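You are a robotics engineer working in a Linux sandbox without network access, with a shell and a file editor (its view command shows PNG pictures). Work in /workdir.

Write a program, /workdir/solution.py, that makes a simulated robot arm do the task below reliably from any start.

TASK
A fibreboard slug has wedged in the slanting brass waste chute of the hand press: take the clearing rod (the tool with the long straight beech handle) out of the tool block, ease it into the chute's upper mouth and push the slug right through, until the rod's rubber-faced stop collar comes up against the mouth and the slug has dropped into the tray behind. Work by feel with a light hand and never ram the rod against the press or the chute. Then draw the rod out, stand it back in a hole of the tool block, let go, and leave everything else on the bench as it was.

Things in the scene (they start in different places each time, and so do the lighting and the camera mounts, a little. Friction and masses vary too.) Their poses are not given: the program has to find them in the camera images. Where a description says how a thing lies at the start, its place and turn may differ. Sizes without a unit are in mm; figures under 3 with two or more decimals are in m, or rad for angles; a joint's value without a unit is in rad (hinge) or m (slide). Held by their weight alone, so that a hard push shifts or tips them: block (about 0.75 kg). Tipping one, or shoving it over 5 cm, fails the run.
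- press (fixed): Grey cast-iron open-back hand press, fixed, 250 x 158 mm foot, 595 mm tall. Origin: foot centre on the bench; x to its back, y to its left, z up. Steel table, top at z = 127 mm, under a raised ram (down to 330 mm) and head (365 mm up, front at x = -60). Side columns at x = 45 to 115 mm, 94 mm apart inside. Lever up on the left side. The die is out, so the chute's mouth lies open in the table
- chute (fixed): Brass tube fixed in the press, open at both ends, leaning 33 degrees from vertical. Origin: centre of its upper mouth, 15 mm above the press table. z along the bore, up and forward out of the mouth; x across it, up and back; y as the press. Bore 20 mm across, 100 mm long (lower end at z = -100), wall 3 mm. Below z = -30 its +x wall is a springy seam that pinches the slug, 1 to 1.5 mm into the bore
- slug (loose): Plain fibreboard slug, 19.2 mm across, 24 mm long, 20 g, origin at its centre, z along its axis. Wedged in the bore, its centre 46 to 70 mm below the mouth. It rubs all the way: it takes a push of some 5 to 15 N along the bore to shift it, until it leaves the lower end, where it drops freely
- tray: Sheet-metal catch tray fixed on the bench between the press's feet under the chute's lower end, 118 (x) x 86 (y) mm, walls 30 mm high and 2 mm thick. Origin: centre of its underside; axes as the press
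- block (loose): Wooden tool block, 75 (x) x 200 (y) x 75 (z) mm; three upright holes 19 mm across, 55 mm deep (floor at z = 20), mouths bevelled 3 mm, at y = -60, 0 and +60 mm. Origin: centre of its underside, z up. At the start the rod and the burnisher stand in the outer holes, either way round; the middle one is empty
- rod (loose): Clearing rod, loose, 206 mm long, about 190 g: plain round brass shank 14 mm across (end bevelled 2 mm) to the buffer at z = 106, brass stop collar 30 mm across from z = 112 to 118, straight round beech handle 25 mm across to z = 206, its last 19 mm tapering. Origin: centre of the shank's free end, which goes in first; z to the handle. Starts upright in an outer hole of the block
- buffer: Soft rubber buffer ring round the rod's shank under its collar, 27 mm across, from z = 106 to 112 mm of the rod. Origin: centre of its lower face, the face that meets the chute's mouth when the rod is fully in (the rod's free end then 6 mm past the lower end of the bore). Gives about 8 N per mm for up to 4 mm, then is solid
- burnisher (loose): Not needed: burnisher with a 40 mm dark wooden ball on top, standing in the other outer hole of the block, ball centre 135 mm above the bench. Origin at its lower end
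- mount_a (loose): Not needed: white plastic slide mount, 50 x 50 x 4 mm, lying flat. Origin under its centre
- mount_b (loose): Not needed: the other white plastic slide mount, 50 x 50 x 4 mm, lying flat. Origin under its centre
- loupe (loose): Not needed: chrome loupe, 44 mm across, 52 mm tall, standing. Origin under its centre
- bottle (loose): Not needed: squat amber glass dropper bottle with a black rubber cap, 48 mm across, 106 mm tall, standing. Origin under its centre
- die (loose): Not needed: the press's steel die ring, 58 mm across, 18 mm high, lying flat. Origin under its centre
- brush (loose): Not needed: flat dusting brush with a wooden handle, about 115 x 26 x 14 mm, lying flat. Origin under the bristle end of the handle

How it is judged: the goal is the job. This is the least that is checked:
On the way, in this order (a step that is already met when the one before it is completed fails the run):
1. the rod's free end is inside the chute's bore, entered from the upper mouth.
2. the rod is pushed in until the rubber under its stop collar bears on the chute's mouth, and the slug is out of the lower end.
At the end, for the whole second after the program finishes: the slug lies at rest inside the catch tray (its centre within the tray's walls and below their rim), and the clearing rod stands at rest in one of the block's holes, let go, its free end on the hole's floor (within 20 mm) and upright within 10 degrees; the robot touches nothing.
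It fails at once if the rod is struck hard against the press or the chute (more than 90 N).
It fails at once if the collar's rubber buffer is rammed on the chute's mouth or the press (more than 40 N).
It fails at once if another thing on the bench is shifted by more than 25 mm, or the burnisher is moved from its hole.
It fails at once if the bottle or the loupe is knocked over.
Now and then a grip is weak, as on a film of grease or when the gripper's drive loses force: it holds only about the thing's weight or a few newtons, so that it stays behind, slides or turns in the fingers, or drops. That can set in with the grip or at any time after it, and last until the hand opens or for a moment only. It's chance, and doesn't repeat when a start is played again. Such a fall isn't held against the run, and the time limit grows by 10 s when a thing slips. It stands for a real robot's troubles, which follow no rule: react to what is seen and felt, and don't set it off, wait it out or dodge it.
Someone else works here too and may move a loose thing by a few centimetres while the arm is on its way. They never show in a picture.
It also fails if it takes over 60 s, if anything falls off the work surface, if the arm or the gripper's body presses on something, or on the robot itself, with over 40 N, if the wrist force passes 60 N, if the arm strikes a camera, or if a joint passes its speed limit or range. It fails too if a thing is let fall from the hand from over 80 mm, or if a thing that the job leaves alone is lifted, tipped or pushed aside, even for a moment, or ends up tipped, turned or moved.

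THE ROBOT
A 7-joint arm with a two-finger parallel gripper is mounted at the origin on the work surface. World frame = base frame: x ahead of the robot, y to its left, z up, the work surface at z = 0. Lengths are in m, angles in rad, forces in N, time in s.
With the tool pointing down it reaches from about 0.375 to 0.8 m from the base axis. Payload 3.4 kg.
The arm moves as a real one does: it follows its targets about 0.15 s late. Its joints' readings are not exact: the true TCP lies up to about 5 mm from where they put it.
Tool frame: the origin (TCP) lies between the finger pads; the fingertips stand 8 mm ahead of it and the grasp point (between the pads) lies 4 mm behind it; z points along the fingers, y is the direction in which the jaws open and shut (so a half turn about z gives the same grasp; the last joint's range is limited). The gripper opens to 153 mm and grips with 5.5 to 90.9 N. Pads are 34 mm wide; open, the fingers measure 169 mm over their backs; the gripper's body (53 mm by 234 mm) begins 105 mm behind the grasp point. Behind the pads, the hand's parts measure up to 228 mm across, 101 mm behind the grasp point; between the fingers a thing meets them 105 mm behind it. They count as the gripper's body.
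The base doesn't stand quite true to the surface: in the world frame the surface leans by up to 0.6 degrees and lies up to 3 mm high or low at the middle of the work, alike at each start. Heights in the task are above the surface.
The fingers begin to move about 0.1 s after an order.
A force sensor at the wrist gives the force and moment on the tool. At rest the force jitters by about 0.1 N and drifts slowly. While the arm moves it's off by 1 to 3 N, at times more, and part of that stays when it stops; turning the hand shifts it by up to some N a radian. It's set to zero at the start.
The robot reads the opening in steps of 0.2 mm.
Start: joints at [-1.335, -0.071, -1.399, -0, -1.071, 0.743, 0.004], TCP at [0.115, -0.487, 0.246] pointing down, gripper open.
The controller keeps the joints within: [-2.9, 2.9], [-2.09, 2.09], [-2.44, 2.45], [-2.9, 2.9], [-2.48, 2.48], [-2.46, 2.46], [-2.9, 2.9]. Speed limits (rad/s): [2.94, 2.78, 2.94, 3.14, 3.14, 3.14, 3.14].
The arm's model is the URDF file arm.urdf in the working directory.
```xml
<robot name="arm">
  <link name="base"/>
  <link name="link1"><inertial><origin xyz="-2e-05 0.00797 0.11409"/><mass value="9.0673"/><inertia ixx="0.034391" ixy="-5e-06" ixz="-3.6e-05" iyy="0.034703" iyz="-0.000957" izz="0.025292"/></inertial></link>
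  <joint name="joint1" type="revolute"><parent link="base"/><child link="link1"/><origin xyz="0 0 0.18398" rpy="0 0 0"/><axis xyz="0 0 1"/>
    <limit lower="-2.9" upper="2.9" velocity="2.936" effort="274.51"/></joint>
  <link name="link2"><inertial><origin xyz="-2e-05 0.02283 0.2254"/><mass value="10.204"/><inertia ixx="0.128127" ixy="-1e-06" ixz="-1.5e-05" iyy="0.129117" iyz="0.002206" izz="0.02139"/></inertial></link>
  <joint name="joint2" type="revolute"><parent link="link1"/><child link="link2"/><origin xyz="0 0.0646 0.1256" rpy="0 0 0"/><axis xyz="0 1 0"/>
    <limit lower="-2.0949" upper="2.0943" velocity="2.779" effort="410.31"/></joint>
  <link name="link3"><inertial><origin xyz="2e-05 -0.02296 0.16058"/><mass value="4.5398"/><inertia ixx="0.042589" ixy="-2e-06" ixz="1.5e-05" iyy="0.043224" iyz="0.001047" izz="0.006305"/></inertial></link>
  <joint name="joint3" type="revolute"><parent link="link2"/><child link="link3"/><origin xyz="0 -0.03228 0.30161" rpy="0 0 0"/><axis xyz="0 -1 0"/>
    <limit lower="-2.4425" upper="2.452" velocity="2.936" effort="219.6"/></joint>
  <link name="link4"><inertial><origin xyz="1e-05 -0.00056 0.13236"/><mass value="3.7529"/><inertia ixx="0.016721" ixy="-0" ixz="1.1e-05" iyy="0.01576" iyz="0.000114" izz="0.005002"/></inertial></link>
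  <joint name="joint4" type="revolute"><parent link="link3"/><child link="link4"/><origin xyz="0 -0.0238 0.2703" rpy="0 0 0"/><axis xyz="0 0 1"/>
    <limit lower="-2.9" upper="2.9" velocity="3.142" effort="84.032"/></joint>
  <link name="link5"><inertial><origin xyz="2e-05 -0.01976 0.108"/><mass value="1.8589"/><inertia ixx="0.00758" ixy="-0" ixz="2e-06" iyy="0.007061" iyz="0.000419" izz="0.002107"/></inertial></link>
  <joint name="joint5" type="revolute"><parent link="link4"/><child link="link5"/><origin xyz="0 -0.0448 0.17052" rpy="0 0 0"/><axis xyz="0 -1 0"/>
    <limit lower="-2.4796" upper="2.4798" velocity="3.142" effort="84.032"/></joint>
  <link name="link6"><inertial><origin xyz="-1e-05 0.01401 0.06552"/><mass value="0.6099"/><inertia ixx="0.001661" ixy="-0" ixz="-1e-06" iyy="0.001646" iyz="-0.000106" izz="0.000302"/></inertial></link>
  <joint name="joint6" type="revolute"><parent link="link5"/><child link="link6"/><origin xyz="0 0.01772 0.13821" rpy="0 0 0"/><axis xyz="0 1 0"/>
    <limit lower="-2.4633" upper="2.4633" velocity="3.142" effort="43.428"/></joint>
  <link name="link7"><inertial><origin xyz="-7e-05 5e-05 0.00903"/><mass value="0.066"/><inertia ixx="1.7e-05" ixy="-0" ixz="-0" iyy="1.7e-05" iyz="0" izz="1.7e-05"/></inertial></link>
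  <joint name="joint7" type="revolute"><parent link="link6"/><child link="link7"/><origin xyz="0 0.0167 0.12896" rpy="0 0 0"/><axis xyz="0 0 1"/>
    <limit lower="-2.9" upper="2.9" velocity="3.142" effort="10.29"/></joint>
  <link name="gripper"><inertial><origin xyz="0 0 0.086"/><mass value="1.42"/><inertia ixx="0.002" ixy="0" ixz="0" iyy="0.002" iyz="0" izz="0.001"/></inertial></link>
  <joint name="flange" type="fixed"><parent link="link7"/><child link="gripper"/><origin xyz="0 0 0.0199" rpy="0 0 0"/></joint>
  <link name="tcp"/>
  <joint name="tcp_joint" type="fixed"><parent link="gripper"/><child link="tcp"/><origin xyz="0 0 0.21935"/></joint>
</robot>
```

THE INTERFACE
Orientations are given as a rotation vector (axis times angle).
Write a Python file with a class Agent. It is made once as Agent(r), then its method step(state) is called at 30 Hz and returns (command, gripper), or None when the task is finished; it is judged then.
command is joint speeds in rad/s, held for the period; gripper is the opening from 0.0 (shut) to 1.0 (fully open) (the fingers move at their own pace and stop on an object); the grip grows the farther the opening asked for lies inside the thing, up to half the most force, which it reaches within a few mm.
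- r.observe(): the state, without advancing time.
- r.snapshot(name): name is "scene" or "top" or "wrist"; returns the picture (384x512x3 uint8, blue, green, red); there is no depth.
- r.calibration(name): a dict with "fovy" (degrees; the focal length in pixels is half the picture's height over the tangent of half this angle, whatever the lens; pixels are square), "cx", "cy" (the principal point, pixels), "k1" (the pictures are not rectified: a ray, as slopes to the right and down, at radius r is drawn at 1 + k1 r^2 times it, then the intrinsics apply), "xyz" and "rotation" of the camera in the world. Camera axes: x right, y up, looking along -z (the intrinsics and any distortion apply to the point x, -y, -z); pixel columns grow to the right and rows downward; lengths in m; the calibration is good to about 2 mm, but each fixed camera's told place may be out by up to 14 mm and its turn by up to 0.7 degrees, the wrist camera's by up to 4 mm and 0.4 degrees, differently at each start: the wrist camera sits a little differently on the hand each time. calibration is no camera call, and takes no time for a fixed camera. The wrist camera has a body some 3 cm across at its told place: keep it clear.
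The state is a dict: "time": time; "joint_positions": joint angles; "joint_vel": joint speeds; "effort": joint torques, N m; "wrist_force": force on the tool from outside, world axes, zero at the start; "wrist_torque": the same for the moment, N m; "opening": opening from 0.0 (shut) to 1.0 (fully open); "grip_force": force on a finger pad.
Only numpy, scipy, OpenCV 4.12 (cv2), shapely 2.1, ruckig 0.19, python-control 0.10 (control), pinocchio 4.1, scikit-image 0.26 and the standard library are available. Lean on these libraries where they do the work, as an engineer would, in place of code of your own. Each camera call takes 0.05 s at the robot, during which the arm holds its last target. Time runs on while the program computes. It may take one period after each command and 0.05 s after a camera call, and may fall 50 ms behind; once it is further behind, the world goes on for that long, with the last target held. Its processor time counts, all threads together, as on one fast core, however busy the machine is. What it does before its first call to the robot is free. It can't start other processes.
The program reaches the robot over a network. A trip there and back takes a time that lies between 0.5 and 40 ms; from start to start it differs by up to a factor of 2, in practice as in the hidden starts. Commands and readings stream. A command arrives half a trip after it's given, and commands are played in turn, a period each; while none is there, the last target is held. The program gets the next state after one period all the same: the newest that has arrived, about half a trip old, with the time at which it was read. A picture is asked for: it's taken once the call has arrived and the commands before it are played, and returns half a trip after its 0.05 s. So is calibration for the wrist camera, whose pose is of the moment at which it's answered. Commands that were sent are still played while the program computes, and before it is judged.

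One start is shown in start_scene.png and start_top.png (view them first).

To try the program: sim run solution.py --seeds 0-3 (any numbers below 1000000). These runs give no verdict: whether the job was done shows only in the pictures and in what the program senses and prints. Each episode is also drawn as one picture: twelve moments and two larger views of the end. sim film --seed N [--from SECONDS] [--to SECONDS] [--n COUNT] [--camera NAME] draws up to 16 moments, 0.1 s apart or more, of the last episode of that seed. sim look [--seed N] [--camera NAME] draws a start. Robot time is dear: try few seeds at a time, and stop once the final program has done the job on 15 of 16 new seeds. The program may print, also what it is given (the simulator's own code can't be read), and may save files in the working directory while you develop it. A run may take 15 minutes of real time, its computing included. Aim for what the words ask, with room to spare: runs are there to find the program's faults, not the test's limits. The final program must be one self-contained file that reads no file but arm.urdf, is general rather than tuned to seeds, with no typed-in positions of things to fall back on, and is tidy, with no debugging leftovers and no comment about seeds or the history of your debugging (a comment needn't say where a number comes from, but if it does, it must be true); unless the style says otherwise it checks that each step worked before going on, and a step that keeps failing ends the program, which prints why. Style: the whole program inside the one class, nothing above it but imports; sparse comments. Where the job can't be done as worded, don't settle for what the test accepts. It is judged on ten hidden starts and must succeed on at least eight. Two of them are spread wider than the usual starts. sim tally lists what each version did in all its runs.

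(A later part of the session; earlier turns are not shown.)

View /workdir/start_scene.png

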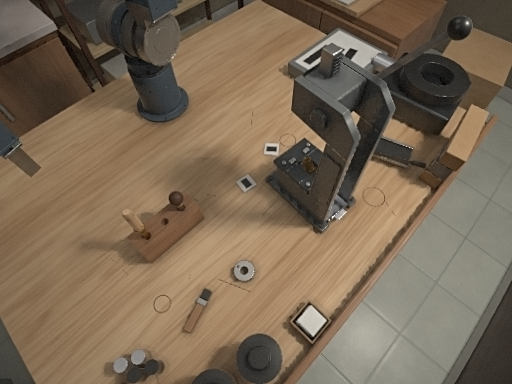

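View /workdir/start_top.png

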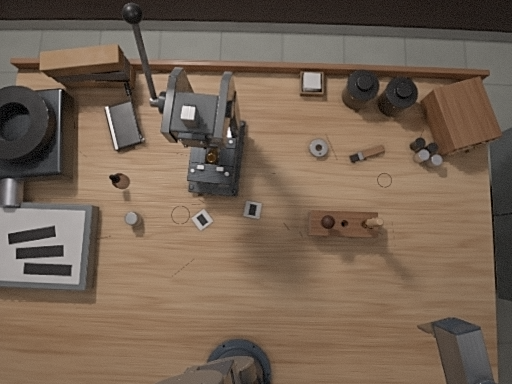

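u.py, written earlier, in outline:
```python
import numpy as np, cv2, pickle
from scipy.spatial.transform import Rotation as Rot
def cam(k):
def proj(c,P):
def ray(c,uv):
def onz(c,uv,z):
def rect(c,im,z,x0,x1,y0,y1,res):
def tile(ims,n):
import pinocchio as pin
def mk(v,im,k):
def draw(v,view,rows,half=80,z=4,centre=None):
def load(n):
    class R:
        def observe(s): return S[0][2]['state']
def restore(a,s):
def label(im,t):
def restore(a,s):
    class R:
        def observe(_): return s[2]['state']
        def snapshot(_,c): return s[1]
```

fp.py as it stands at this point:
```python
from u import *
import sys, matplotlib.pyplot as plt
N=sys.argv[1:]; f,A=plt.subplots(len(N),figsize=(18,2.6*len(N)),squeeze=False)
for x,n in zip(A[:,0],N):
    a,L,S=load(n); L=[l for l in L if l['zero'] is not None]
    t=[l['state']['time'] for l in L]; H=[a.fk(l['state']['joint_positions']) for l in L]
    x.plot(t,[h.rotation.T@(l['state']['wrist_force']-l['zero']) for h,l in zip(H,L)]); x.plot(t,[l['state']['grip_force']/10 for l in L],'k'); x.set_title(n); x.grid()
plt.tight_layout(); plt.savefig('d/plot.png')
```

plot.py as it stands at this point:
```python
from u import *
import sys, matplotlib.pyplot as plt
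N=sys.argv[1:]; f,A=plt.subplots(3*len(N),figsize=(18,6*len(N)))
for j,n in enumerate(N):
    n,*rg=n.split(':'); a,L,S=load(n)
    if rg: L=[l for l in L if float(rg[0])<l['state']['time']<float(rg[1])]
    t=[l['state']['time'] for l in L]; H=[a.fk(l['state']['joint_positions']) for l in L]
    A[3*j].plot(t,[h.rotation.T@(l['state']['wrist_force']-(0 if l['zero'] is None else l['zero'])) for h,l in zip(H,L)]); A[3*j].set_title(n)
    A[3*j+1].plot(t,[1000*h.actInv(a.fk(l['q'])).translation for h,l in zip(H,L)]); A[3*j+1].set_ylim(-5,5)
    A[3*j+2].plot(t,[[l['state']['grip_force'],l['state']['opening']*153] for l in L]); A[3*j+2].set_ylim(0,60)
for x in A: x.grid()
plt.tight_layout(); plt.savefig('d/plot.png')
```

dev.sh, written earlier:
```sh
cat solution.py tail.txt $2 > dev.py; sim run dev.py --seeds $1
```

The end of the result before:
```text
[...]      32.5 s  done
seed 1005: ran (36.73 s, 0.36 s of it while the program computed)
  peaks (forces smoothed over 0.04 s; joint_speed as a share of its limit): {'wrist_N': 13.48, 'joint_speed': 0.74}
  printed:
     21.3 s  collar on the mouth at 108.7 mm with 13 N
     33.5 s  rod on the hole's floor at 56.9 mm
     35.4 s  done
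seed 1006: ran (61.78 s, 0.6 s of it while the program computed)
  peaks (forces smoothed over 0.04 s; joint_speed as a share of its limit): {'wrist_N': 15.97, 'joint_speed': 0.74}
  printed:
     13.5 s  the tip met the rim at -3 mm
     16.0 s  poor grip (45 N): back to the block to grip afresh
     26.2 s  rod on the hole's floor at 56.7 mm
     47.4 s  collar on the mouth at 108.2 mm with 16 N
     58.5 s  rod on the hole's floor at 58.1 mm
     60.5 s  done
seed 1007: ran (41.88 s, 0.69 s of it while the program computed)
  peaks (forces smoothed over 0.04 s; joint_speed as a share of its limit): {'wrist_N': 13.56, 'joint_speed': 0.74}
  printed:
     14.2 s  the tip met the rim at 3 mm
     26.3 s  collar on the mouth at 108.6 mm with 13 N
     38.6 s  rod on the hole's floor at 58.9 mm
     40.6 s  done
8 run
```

```bash
cd /workdir; mkdir -p keep; cp pics/film_*_100?.png keep/; sed -i "s/a\[0\] == 'fallen rod' and //" tail.txt; sh dev.sh 1002,1007; ls keep
```

```text
seed 1002: ran (32.4 s, 0.4 s of it while the program computed)
  peaks (forces smoothed over 0.04 s; joint_speed as a share of its limit): {'wrist_N': 14.34, 'joint_speed': 0.72}
  printed:
    log 92303
       search [ 0.674  0.093  0.    -0.07 ] 0.57
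       search [ 0.527 -0.132  0.    -0.349] 0.67
      2.3 s     block 3 [518.6, -125.7, 1.7, -21.6] r0.67 s0.87
      3.3 s     block 4 [518.7, -125.5, 2.0, -21.6] r0.68 s0.83
      5.1 s     adopt 5 [-1.0, 155.0, -0.4, 0.0, 0.0] r0.37 g-1.0
      8.8 s     press 8 [674.5, 100.5, 4.0, -4.0] r0.62 s0.79
     10.0 s     press 10 [673.1, 101.1, 6.5, -4.1] r0.62 s0.80
     18.7 s  collar on the mouth at 107.9 mm with 14 N
     23.0 s     block 16 [520.7, -126.3, 2.0, -21.2] r0.63 s0.80
     24.0 s     block 18 [520.6, -125.9, 2.0, -21.1] r0.62 s0.72
     29.2 s  rod on the hole's floor at 57.0 mm
     31.1 s  done
seed 1007: ran (41.85 s, 0.67 s of it while the program computed)
  peaks (forces smoothed over 0.04 s; joint_speed as a share of its limit): {'wrist_N': 12.9, 'joint_speed': 0.74}
  printed:
    log 56502
       search [ 0.638  0.21   0.    -0.14 ] 0.51
       search [ 0.425 -0.384  0.     0.279] 0.4
      2.6 s     block 3 [428.9, -378.3, 1.1, 14.9] r0.52 s0.78
      3.6 s     block 4 [429.0, -378.4, 1.5, 15.0] r0.54 s0.73
      5.4 s     adopt 5 [-0.5, 155.0, -0.2, 0.0, 0.0] r0.41 g-0.2
     10.7 s     press 8 [649.5, 211.1, 4.1, -10.7] r0.58 s0.77
     11.9 s     press 10 [648.1, 211.7, 5.5, -11.0] r0.56 s0.78
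     14.2 s  the tip met the rim at 3 mm
     16.2 s     adopt 14 [-0.7, 154.9, 0.0, 0.4, -0.0] r0.51 g0.1
     17.6 s     press 15 [648.1, 211.8, 5.6, -10.9] r0.55 s0.79
     26.5 s  collar on the mouth at 109.7 mm with 13 N
     32.3 s     block 21 [429.0, -378.9, 1.5, 15.0] r0.50 s0.80
     33.4 s     block 23 [429.3, -378.8, 1.6, 15.0] r0.52 s0.81
     38.6 s  rod on the hole's floor at 56.9 mm
     40.5 s  done
seed 1002 drawn, picture: /workdir/pics/film_55_1002.png
seed 1007 drawn, picture: /workdir/pics/film_55_1007.png
2 run
film_53_1000.png
film_53_1001.png
film_53_1002.png
film_53_1003.png
film_53_1004.png
film_53_1005.png
film_53_1006.png
film_53_1007.png
```

```bash
cd /workdir; cat > prs.py <<'E'
from u import *
import sys
out=[]
for arg in sys.argv[1:]:
    n,I=arg.split(':'); a,L,S=load(n)
    for i in map(int,I.split(',')):
        restore(a,S[i]); a.find_press(); v=a.look(); v.image=S[i][1]
        out.append(label(draw(a,v,a.placed(a.press_outline(True),a.press),80,5,(245,155)),f'{n}:{i} {a.press.round(4)}'))
cv2.imwrite('d/blk.png',tile(out,2))
E
python prs.py 56502:8,10 92303:10 21380:7; python fp.py 56502 92303; python blk.py 92303:4,16,18; cp d/blk.png d/b2.png; python prs.py 56502:8,10 92303:10 21380:7; python plot.py 92303:3:9; cp d/plot.png d/p2.png;  python fp.py 56502 92303
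```

View /workdir/d/blk.png

View /workdir/d/plot.png

View /workdir/d/p2.png

```text
Traceback (most recent call last):
  File "/workdir/prs.py", line 7, in <module>
    restore(a,S[i]); a.find_press(); v=a.look(); v.image=S[i][1]
                     ~~~~~~~~~~~~^^
  File "/workdir/solution.py", line 550, in find_press
    self.press = self.locate("press", self.press_outline, self.press, 0.05)
                 ~~~~~~~~~~~^^^^^^^^^^^^^^^^^^^^^^^^^^^^^^^^^^^^^^^^^^^^^^^
  File "/workdir/solution.py", line 547, in locate
    raise self.Failed(f"the wrist camera does not show the {name}")
solution.Agent.Failed: the wrist camera does not show the press
Traceback (most recent call last):
  File "/workdir/prs.py", line 7, in <module>
    restore(a,S[i]); a.find_press(); v=a.look(); v.image=S[i][1]
                     ~~~~~~~~~~~~^^
  File "/workdir/solution.py", line 550, in find_press
    self.press = self.locate("press", self.press_outline, self.press, 0.05)
                 ~~~~~~~~~~~^^^^^^^^^^^^^^^^^^^^^^^^^^^^^^^^^^^^^^^^^^^^^^^
  File "/workdir/solution.py", line 547, in locate
    raise self.Failed(f"the wrist camera does not show the {name}")
solution.Agent.Failed: the wrist camera does not show the press
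```

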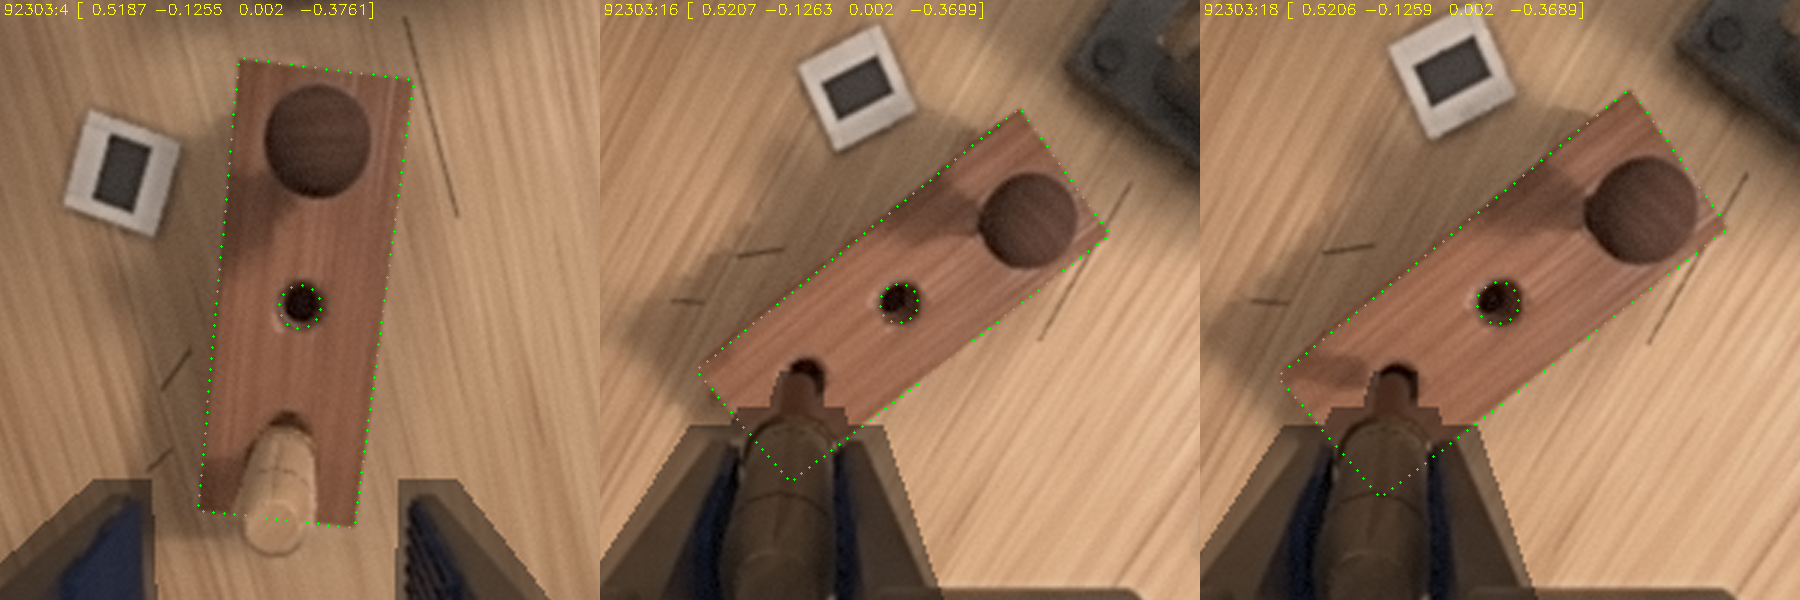

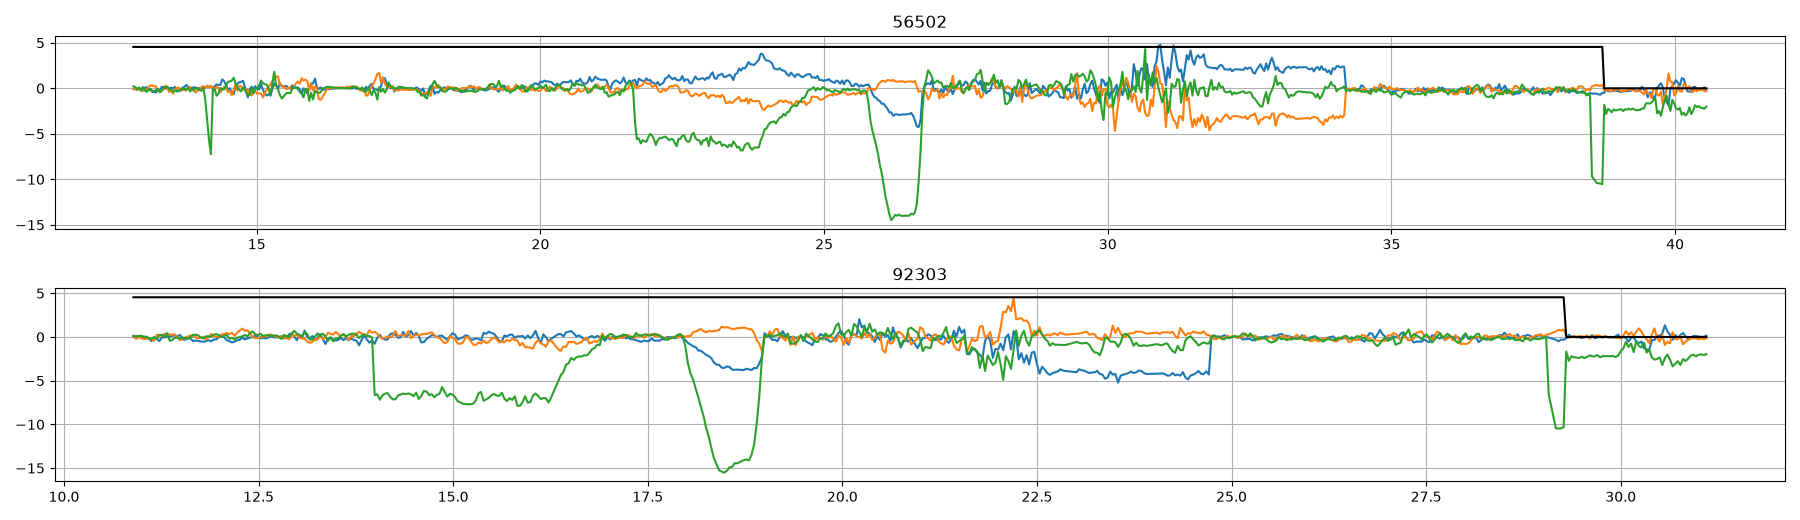

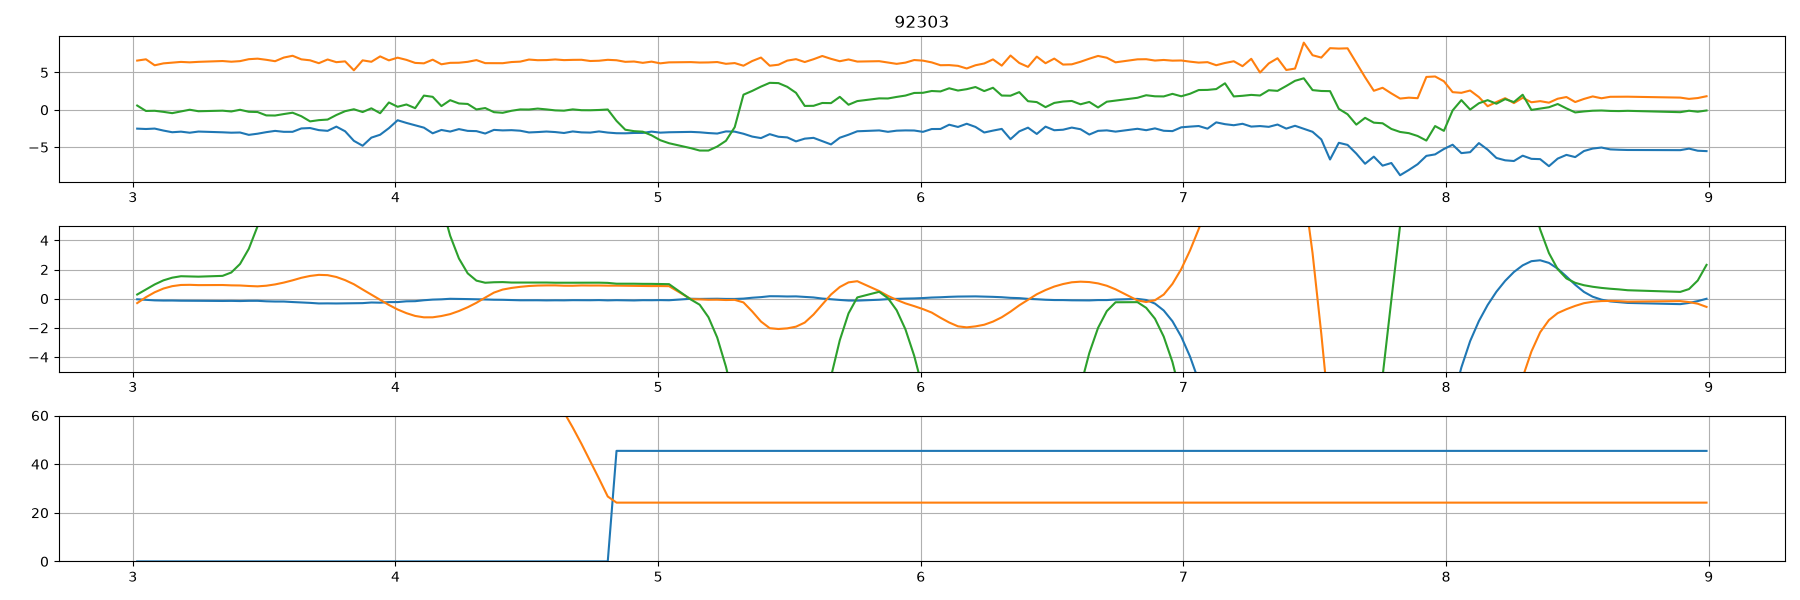

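```bash
cd /workdir; python prs.py 56502:8,10,15 92303:10; python -c "
from u import *
for n in ('56502','92303','01609','04020','88660','98710'):
  a,L,S=load(n); r=[]
  for l in L:
    if l['zero'] is not None and l['held'] is not None:
      restore(a,(0,0,l,0)); B=a.chute(); p=1e3*B.actInv(a.hand()*a.held).translation
      if np.linalg.norm(p[:2])<8: r.append([*p,*a.felt(B)])
  r=np.array(r); print(n,*[r[np.argmax(r[:,2]>z)].round(1) for z in (0,50,90)])
"
```

View /workdir/d/blk.png

```text
56502 [-0.4  0.2  0.   0.1  0.1 -0.4] [-0.4  0.2 50.5  0.7 -0.1 -5.7] [-0.5  0.2 90.7  2.9 -1.7 -6. ]
92303 [-0.5  0.3  0.  -0.5  0.3  0.1] [-0.4  0.1 50.5  0.2  0.2 -7.1] [-0.7  0.1 90.6  0.3 -0.9 -7. ]
01609 [-0.3  0.2  0.2 -0.2  0.1 -0.4] [-0.2  0.2 50.4  0.5  0.2 -7. ] [-0.5  0.1 90.7  1.3 -0.9 -7.8]
04020 [-0.2 -0.1  0.2 -0.2  0.1 -0.3] [-0.  -0.  50.8 -1.1 -0.2 -7.1] [-0.2 -0.2 90.5  0.4 -0.4 -7.7]
88660 [-0.3  0.   0.2  0.2  0.3 -0.2] [-0.1 -0.  50.3 -0.7 -0.3 -6.5] [-0.6  0.  90.5  0.8 -1.1 -6.1]
98710 [-0.4  0.1  0.2  0.2  0.2 -0.2] [-0.   0.1 50.  -0.7  1.1 -7.2] [-0.6 -0.  90.   0.8 -1.4 -7.1]
```

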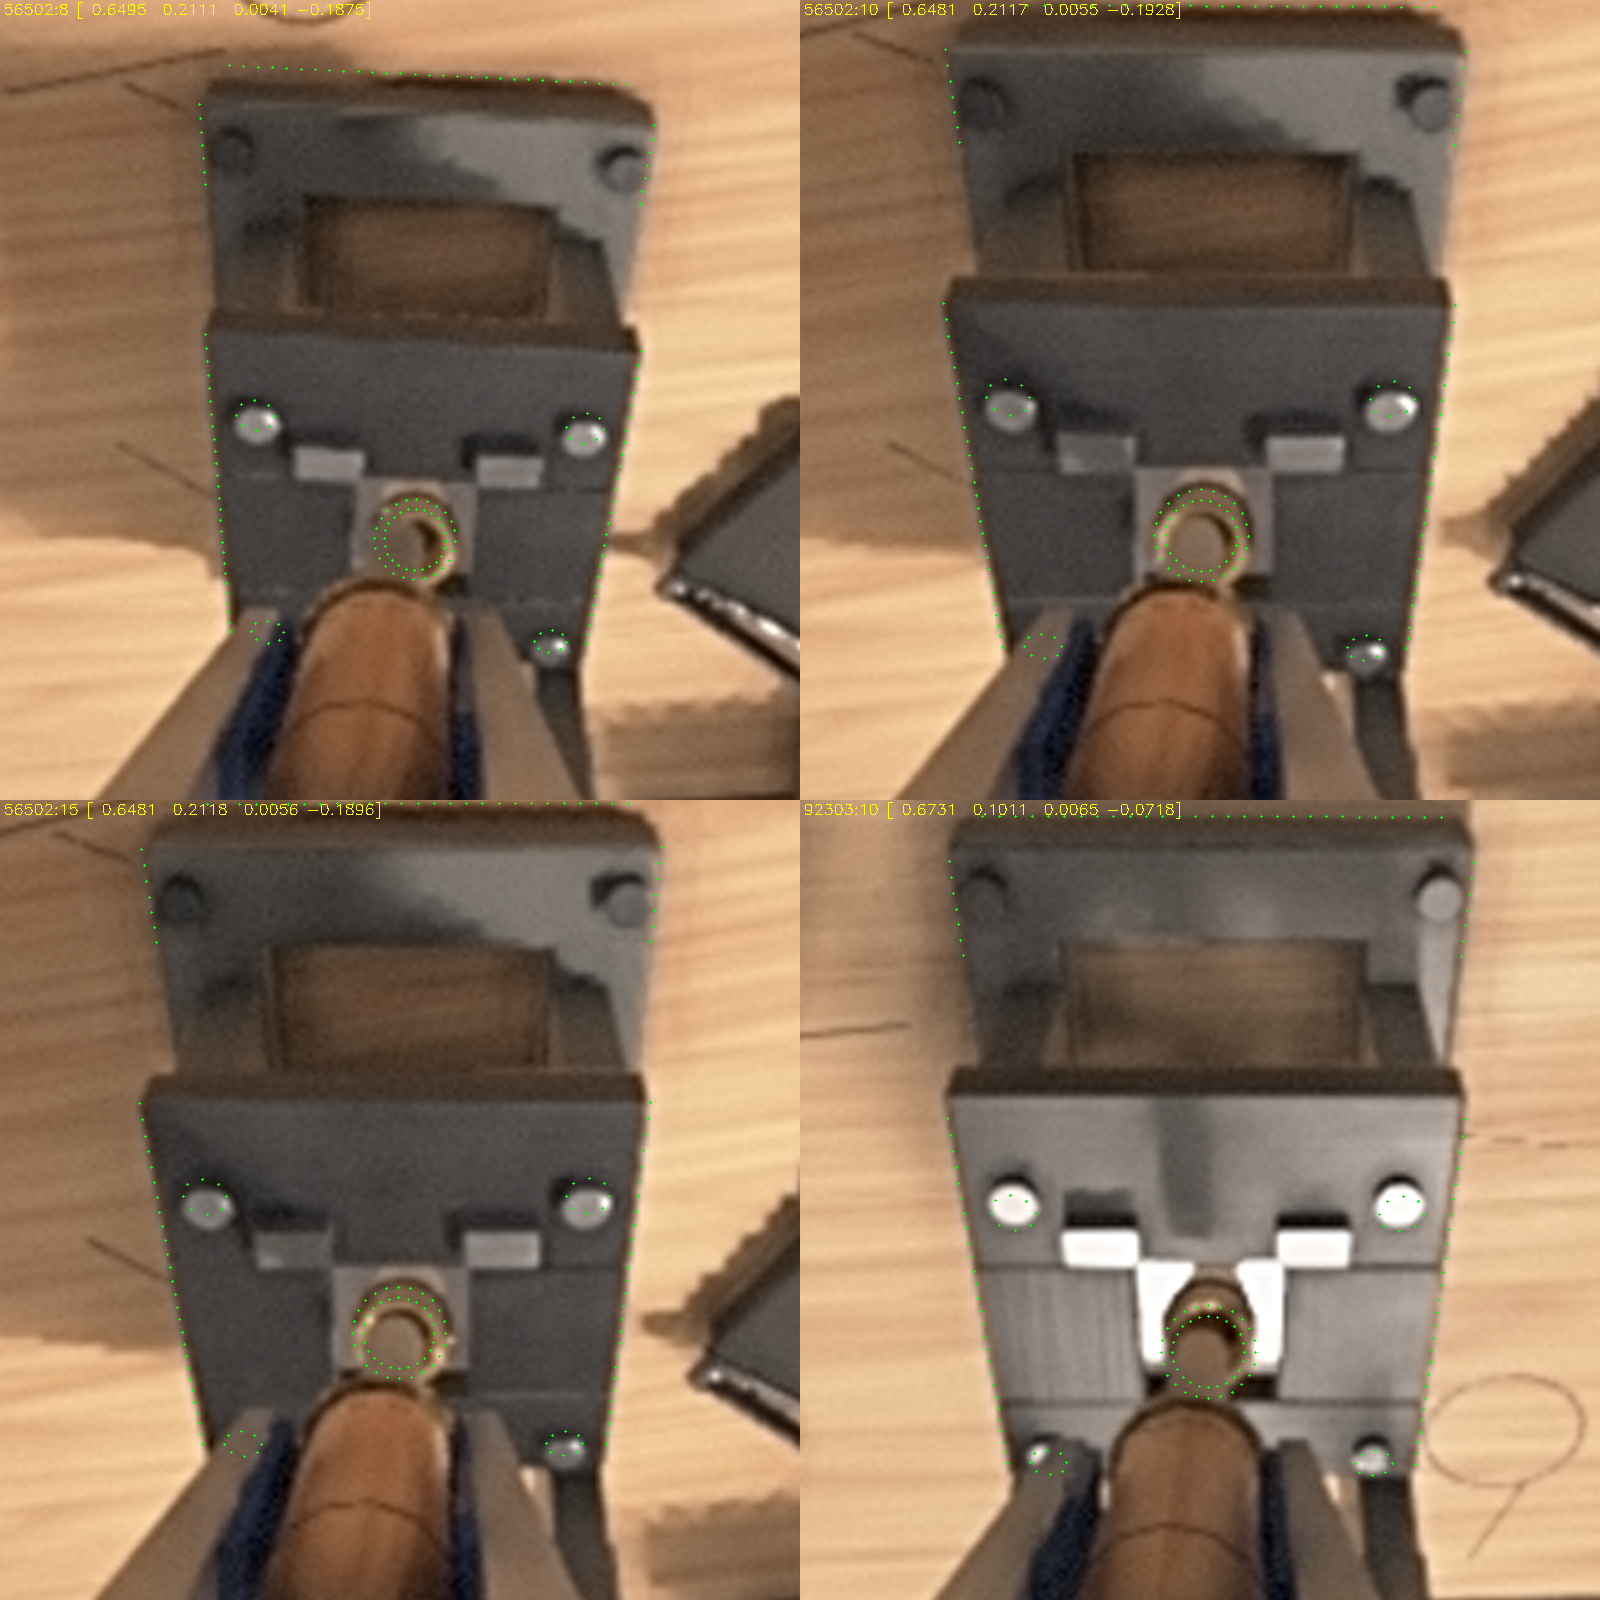

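```bash
cd /workdir; cat > a18.py <<'E'
from u import *
import glob
V=[]
for f in sorted(glob.glob('d/run_*.pkl')):
    n=f[6:-4]; a,L,S=load(n); c=0
    for i,s in enumerate(S):
        if s[0]=='wrist' and s[2]['held'] is not None:
            restore(a,s); p=a.chute().actInv(a.hand()).translation
            if np.linalg.norm(p[:2])<.04 and p[2]<-.16 and c<2: V.append((n,i,a.look(),a.press.copy())); c+=1
pickle.dump(V,open('d/V.pkl','wb'))
Fs=[a.lines([(-104,60),(-104,-60)],127,0,5),a.lines([(-48.5,18),(-48.5,-18)],127,0,3),np.vstack([a.lines([(-71,s*21),(-71,s*37)],137,0,3) for s in (1,-1)]),np.vstack([a.lines([(-59,s*21),(-59,s*37)],137,0,3) for s in (1,-1)])]
R=[]
for n,i,v,g in V:
    a.look=lambda:v; a.press=g; a.find_press(); p=a.press
    r=[a.fit(v,lambda x:a.placed(F+np.r_[x,[0]*6],p),[0.],[.005],(2,1.5,1.5)) for F in Fs]
    R.append([x[0][0]*1e3 for x in r]); print(n,i,p,np.round(R[-1],1),np.round([x[1] for x in r],1))
print(np.median(R,0))
E
python a18.py
```

```text
0 7 [0.6542 0.1643 0.0011 0.2669] [ 0.1 -3.4 -1.3 -0.1] [0.6 1.  1.  1. ]
0 8 [0.6531 0.1645 0.0017 0.2693] [-0.3  1.3 -1.5 -0.3] [0.8 0.3 1.  1. ]
01609 7 [ 0.6361  0.1118  0.0034 -0.2108] [-0.2 -3.3 -1.9  0.5] [1. 1. 1. 1.]
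01609 9 [ 0.6358  0.1122  0.0038 -0.2111] [-0.3 -3.5 -1.5  0.2] [1.  1.  1.  0.5]
04020 7 [0.6986 0.0632 0.0028 0.1654] [-0.7 -2.9 -0.5 -0.3] [0.5 0.7 0.9 0.8]
04020 25 [0.6981 0.0631 0.0026 0.1654] [-0.5  2.  -0.5 -0.1] [0.5 0.4 1.  1. ]
1 7 [ 0.6137 -0.0926  0.0026 -0.2479] [ 0.   1.9  0.  -0.1] [1.  0.4 1.  1. ]
1 8 [ 0.6144 -0.093   0.0015 -0.2483] [-0.9  1.  -0.4 -0.4] [0.8 0.4 1.  1. ]
11565 7 [0.613  0.0172 0.0014 0.0476] [-0.7 -2.8  0.2  0.5] [1. 1. 1. 1.]
11565 10 [0.6133 0.0178 0.0015 0.0437] [-1.1  1.7 -0.2 -0.1] [1.  0.4 1.  1. ]
2 7 [ 0.656   0.1235  0.0026 -0.292 ] [-2.6 -3.5 -1.  -0.3] [0.8 1.  1.  1. ]
2 8 [ 0.6556  0.1241  0.0029 -0.2917] [ 0.  -3.7 -0.7 -0.1] [0.6 1.  1.  1. ]
28724 23 [ 0.6664  0.0952  0.0021 -0.1629] [-0.9  1.5 -0.3  0.2] [1.  0.4 1.  1. ]
28724 25 [ 0.6655  0.0957  0.0028 -0.1614] [-0.5  1.8 -0.2 -0.1] [1.  0.4 1.  1. ]
56502 8 [ 0.6495  0.2111  0.0041 -0.1875] [ 3.   1.2  4.1 -0. ] [1. 1. 1. 0.]
56502 10 [ 0.6481  0.2117  0.0055 -0.1928] [ 0.7  1.3 -0.4 -0.2] [0.  1.  0.2 0.2]
88660 7 [ 0.6143 -0.0929  0.0022 -0.2496] [-0.4  1.7 -0.3 -0.5] [0.9 0.4 1.  1. ]
88660 10 [ 0.6142 -0.093   0.0017 -0.2482] [-0.5  0.9 -0.2 -0.3] [0.9 0.4 1.  1. ]
92303 8 [ 0.6745  0.1005  0.004  -0.0695] [-2.3  0.6 -1.6 -0.9] [1.  0.3 1.  1. ]
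92303 10 [ 0.6731  0.1011  0.0065 -0.0718] [-3.  -0.4 -2.7 -2.1] [1.  0.4 1.  1. ]
98710 7 [0.613  0.017  0.0012 0.0439] [-0.5 -2.7  0.4  0.7] [1. 1. 1. 1.]
98710 10 [0.613  0.0178 0.0018 0.0441] [-0.8  1.6 -0.2 -0.1] [1.  0.3 1.  1. ]
[-0.5123  0.9208 -0.4159 -0.1143]
```

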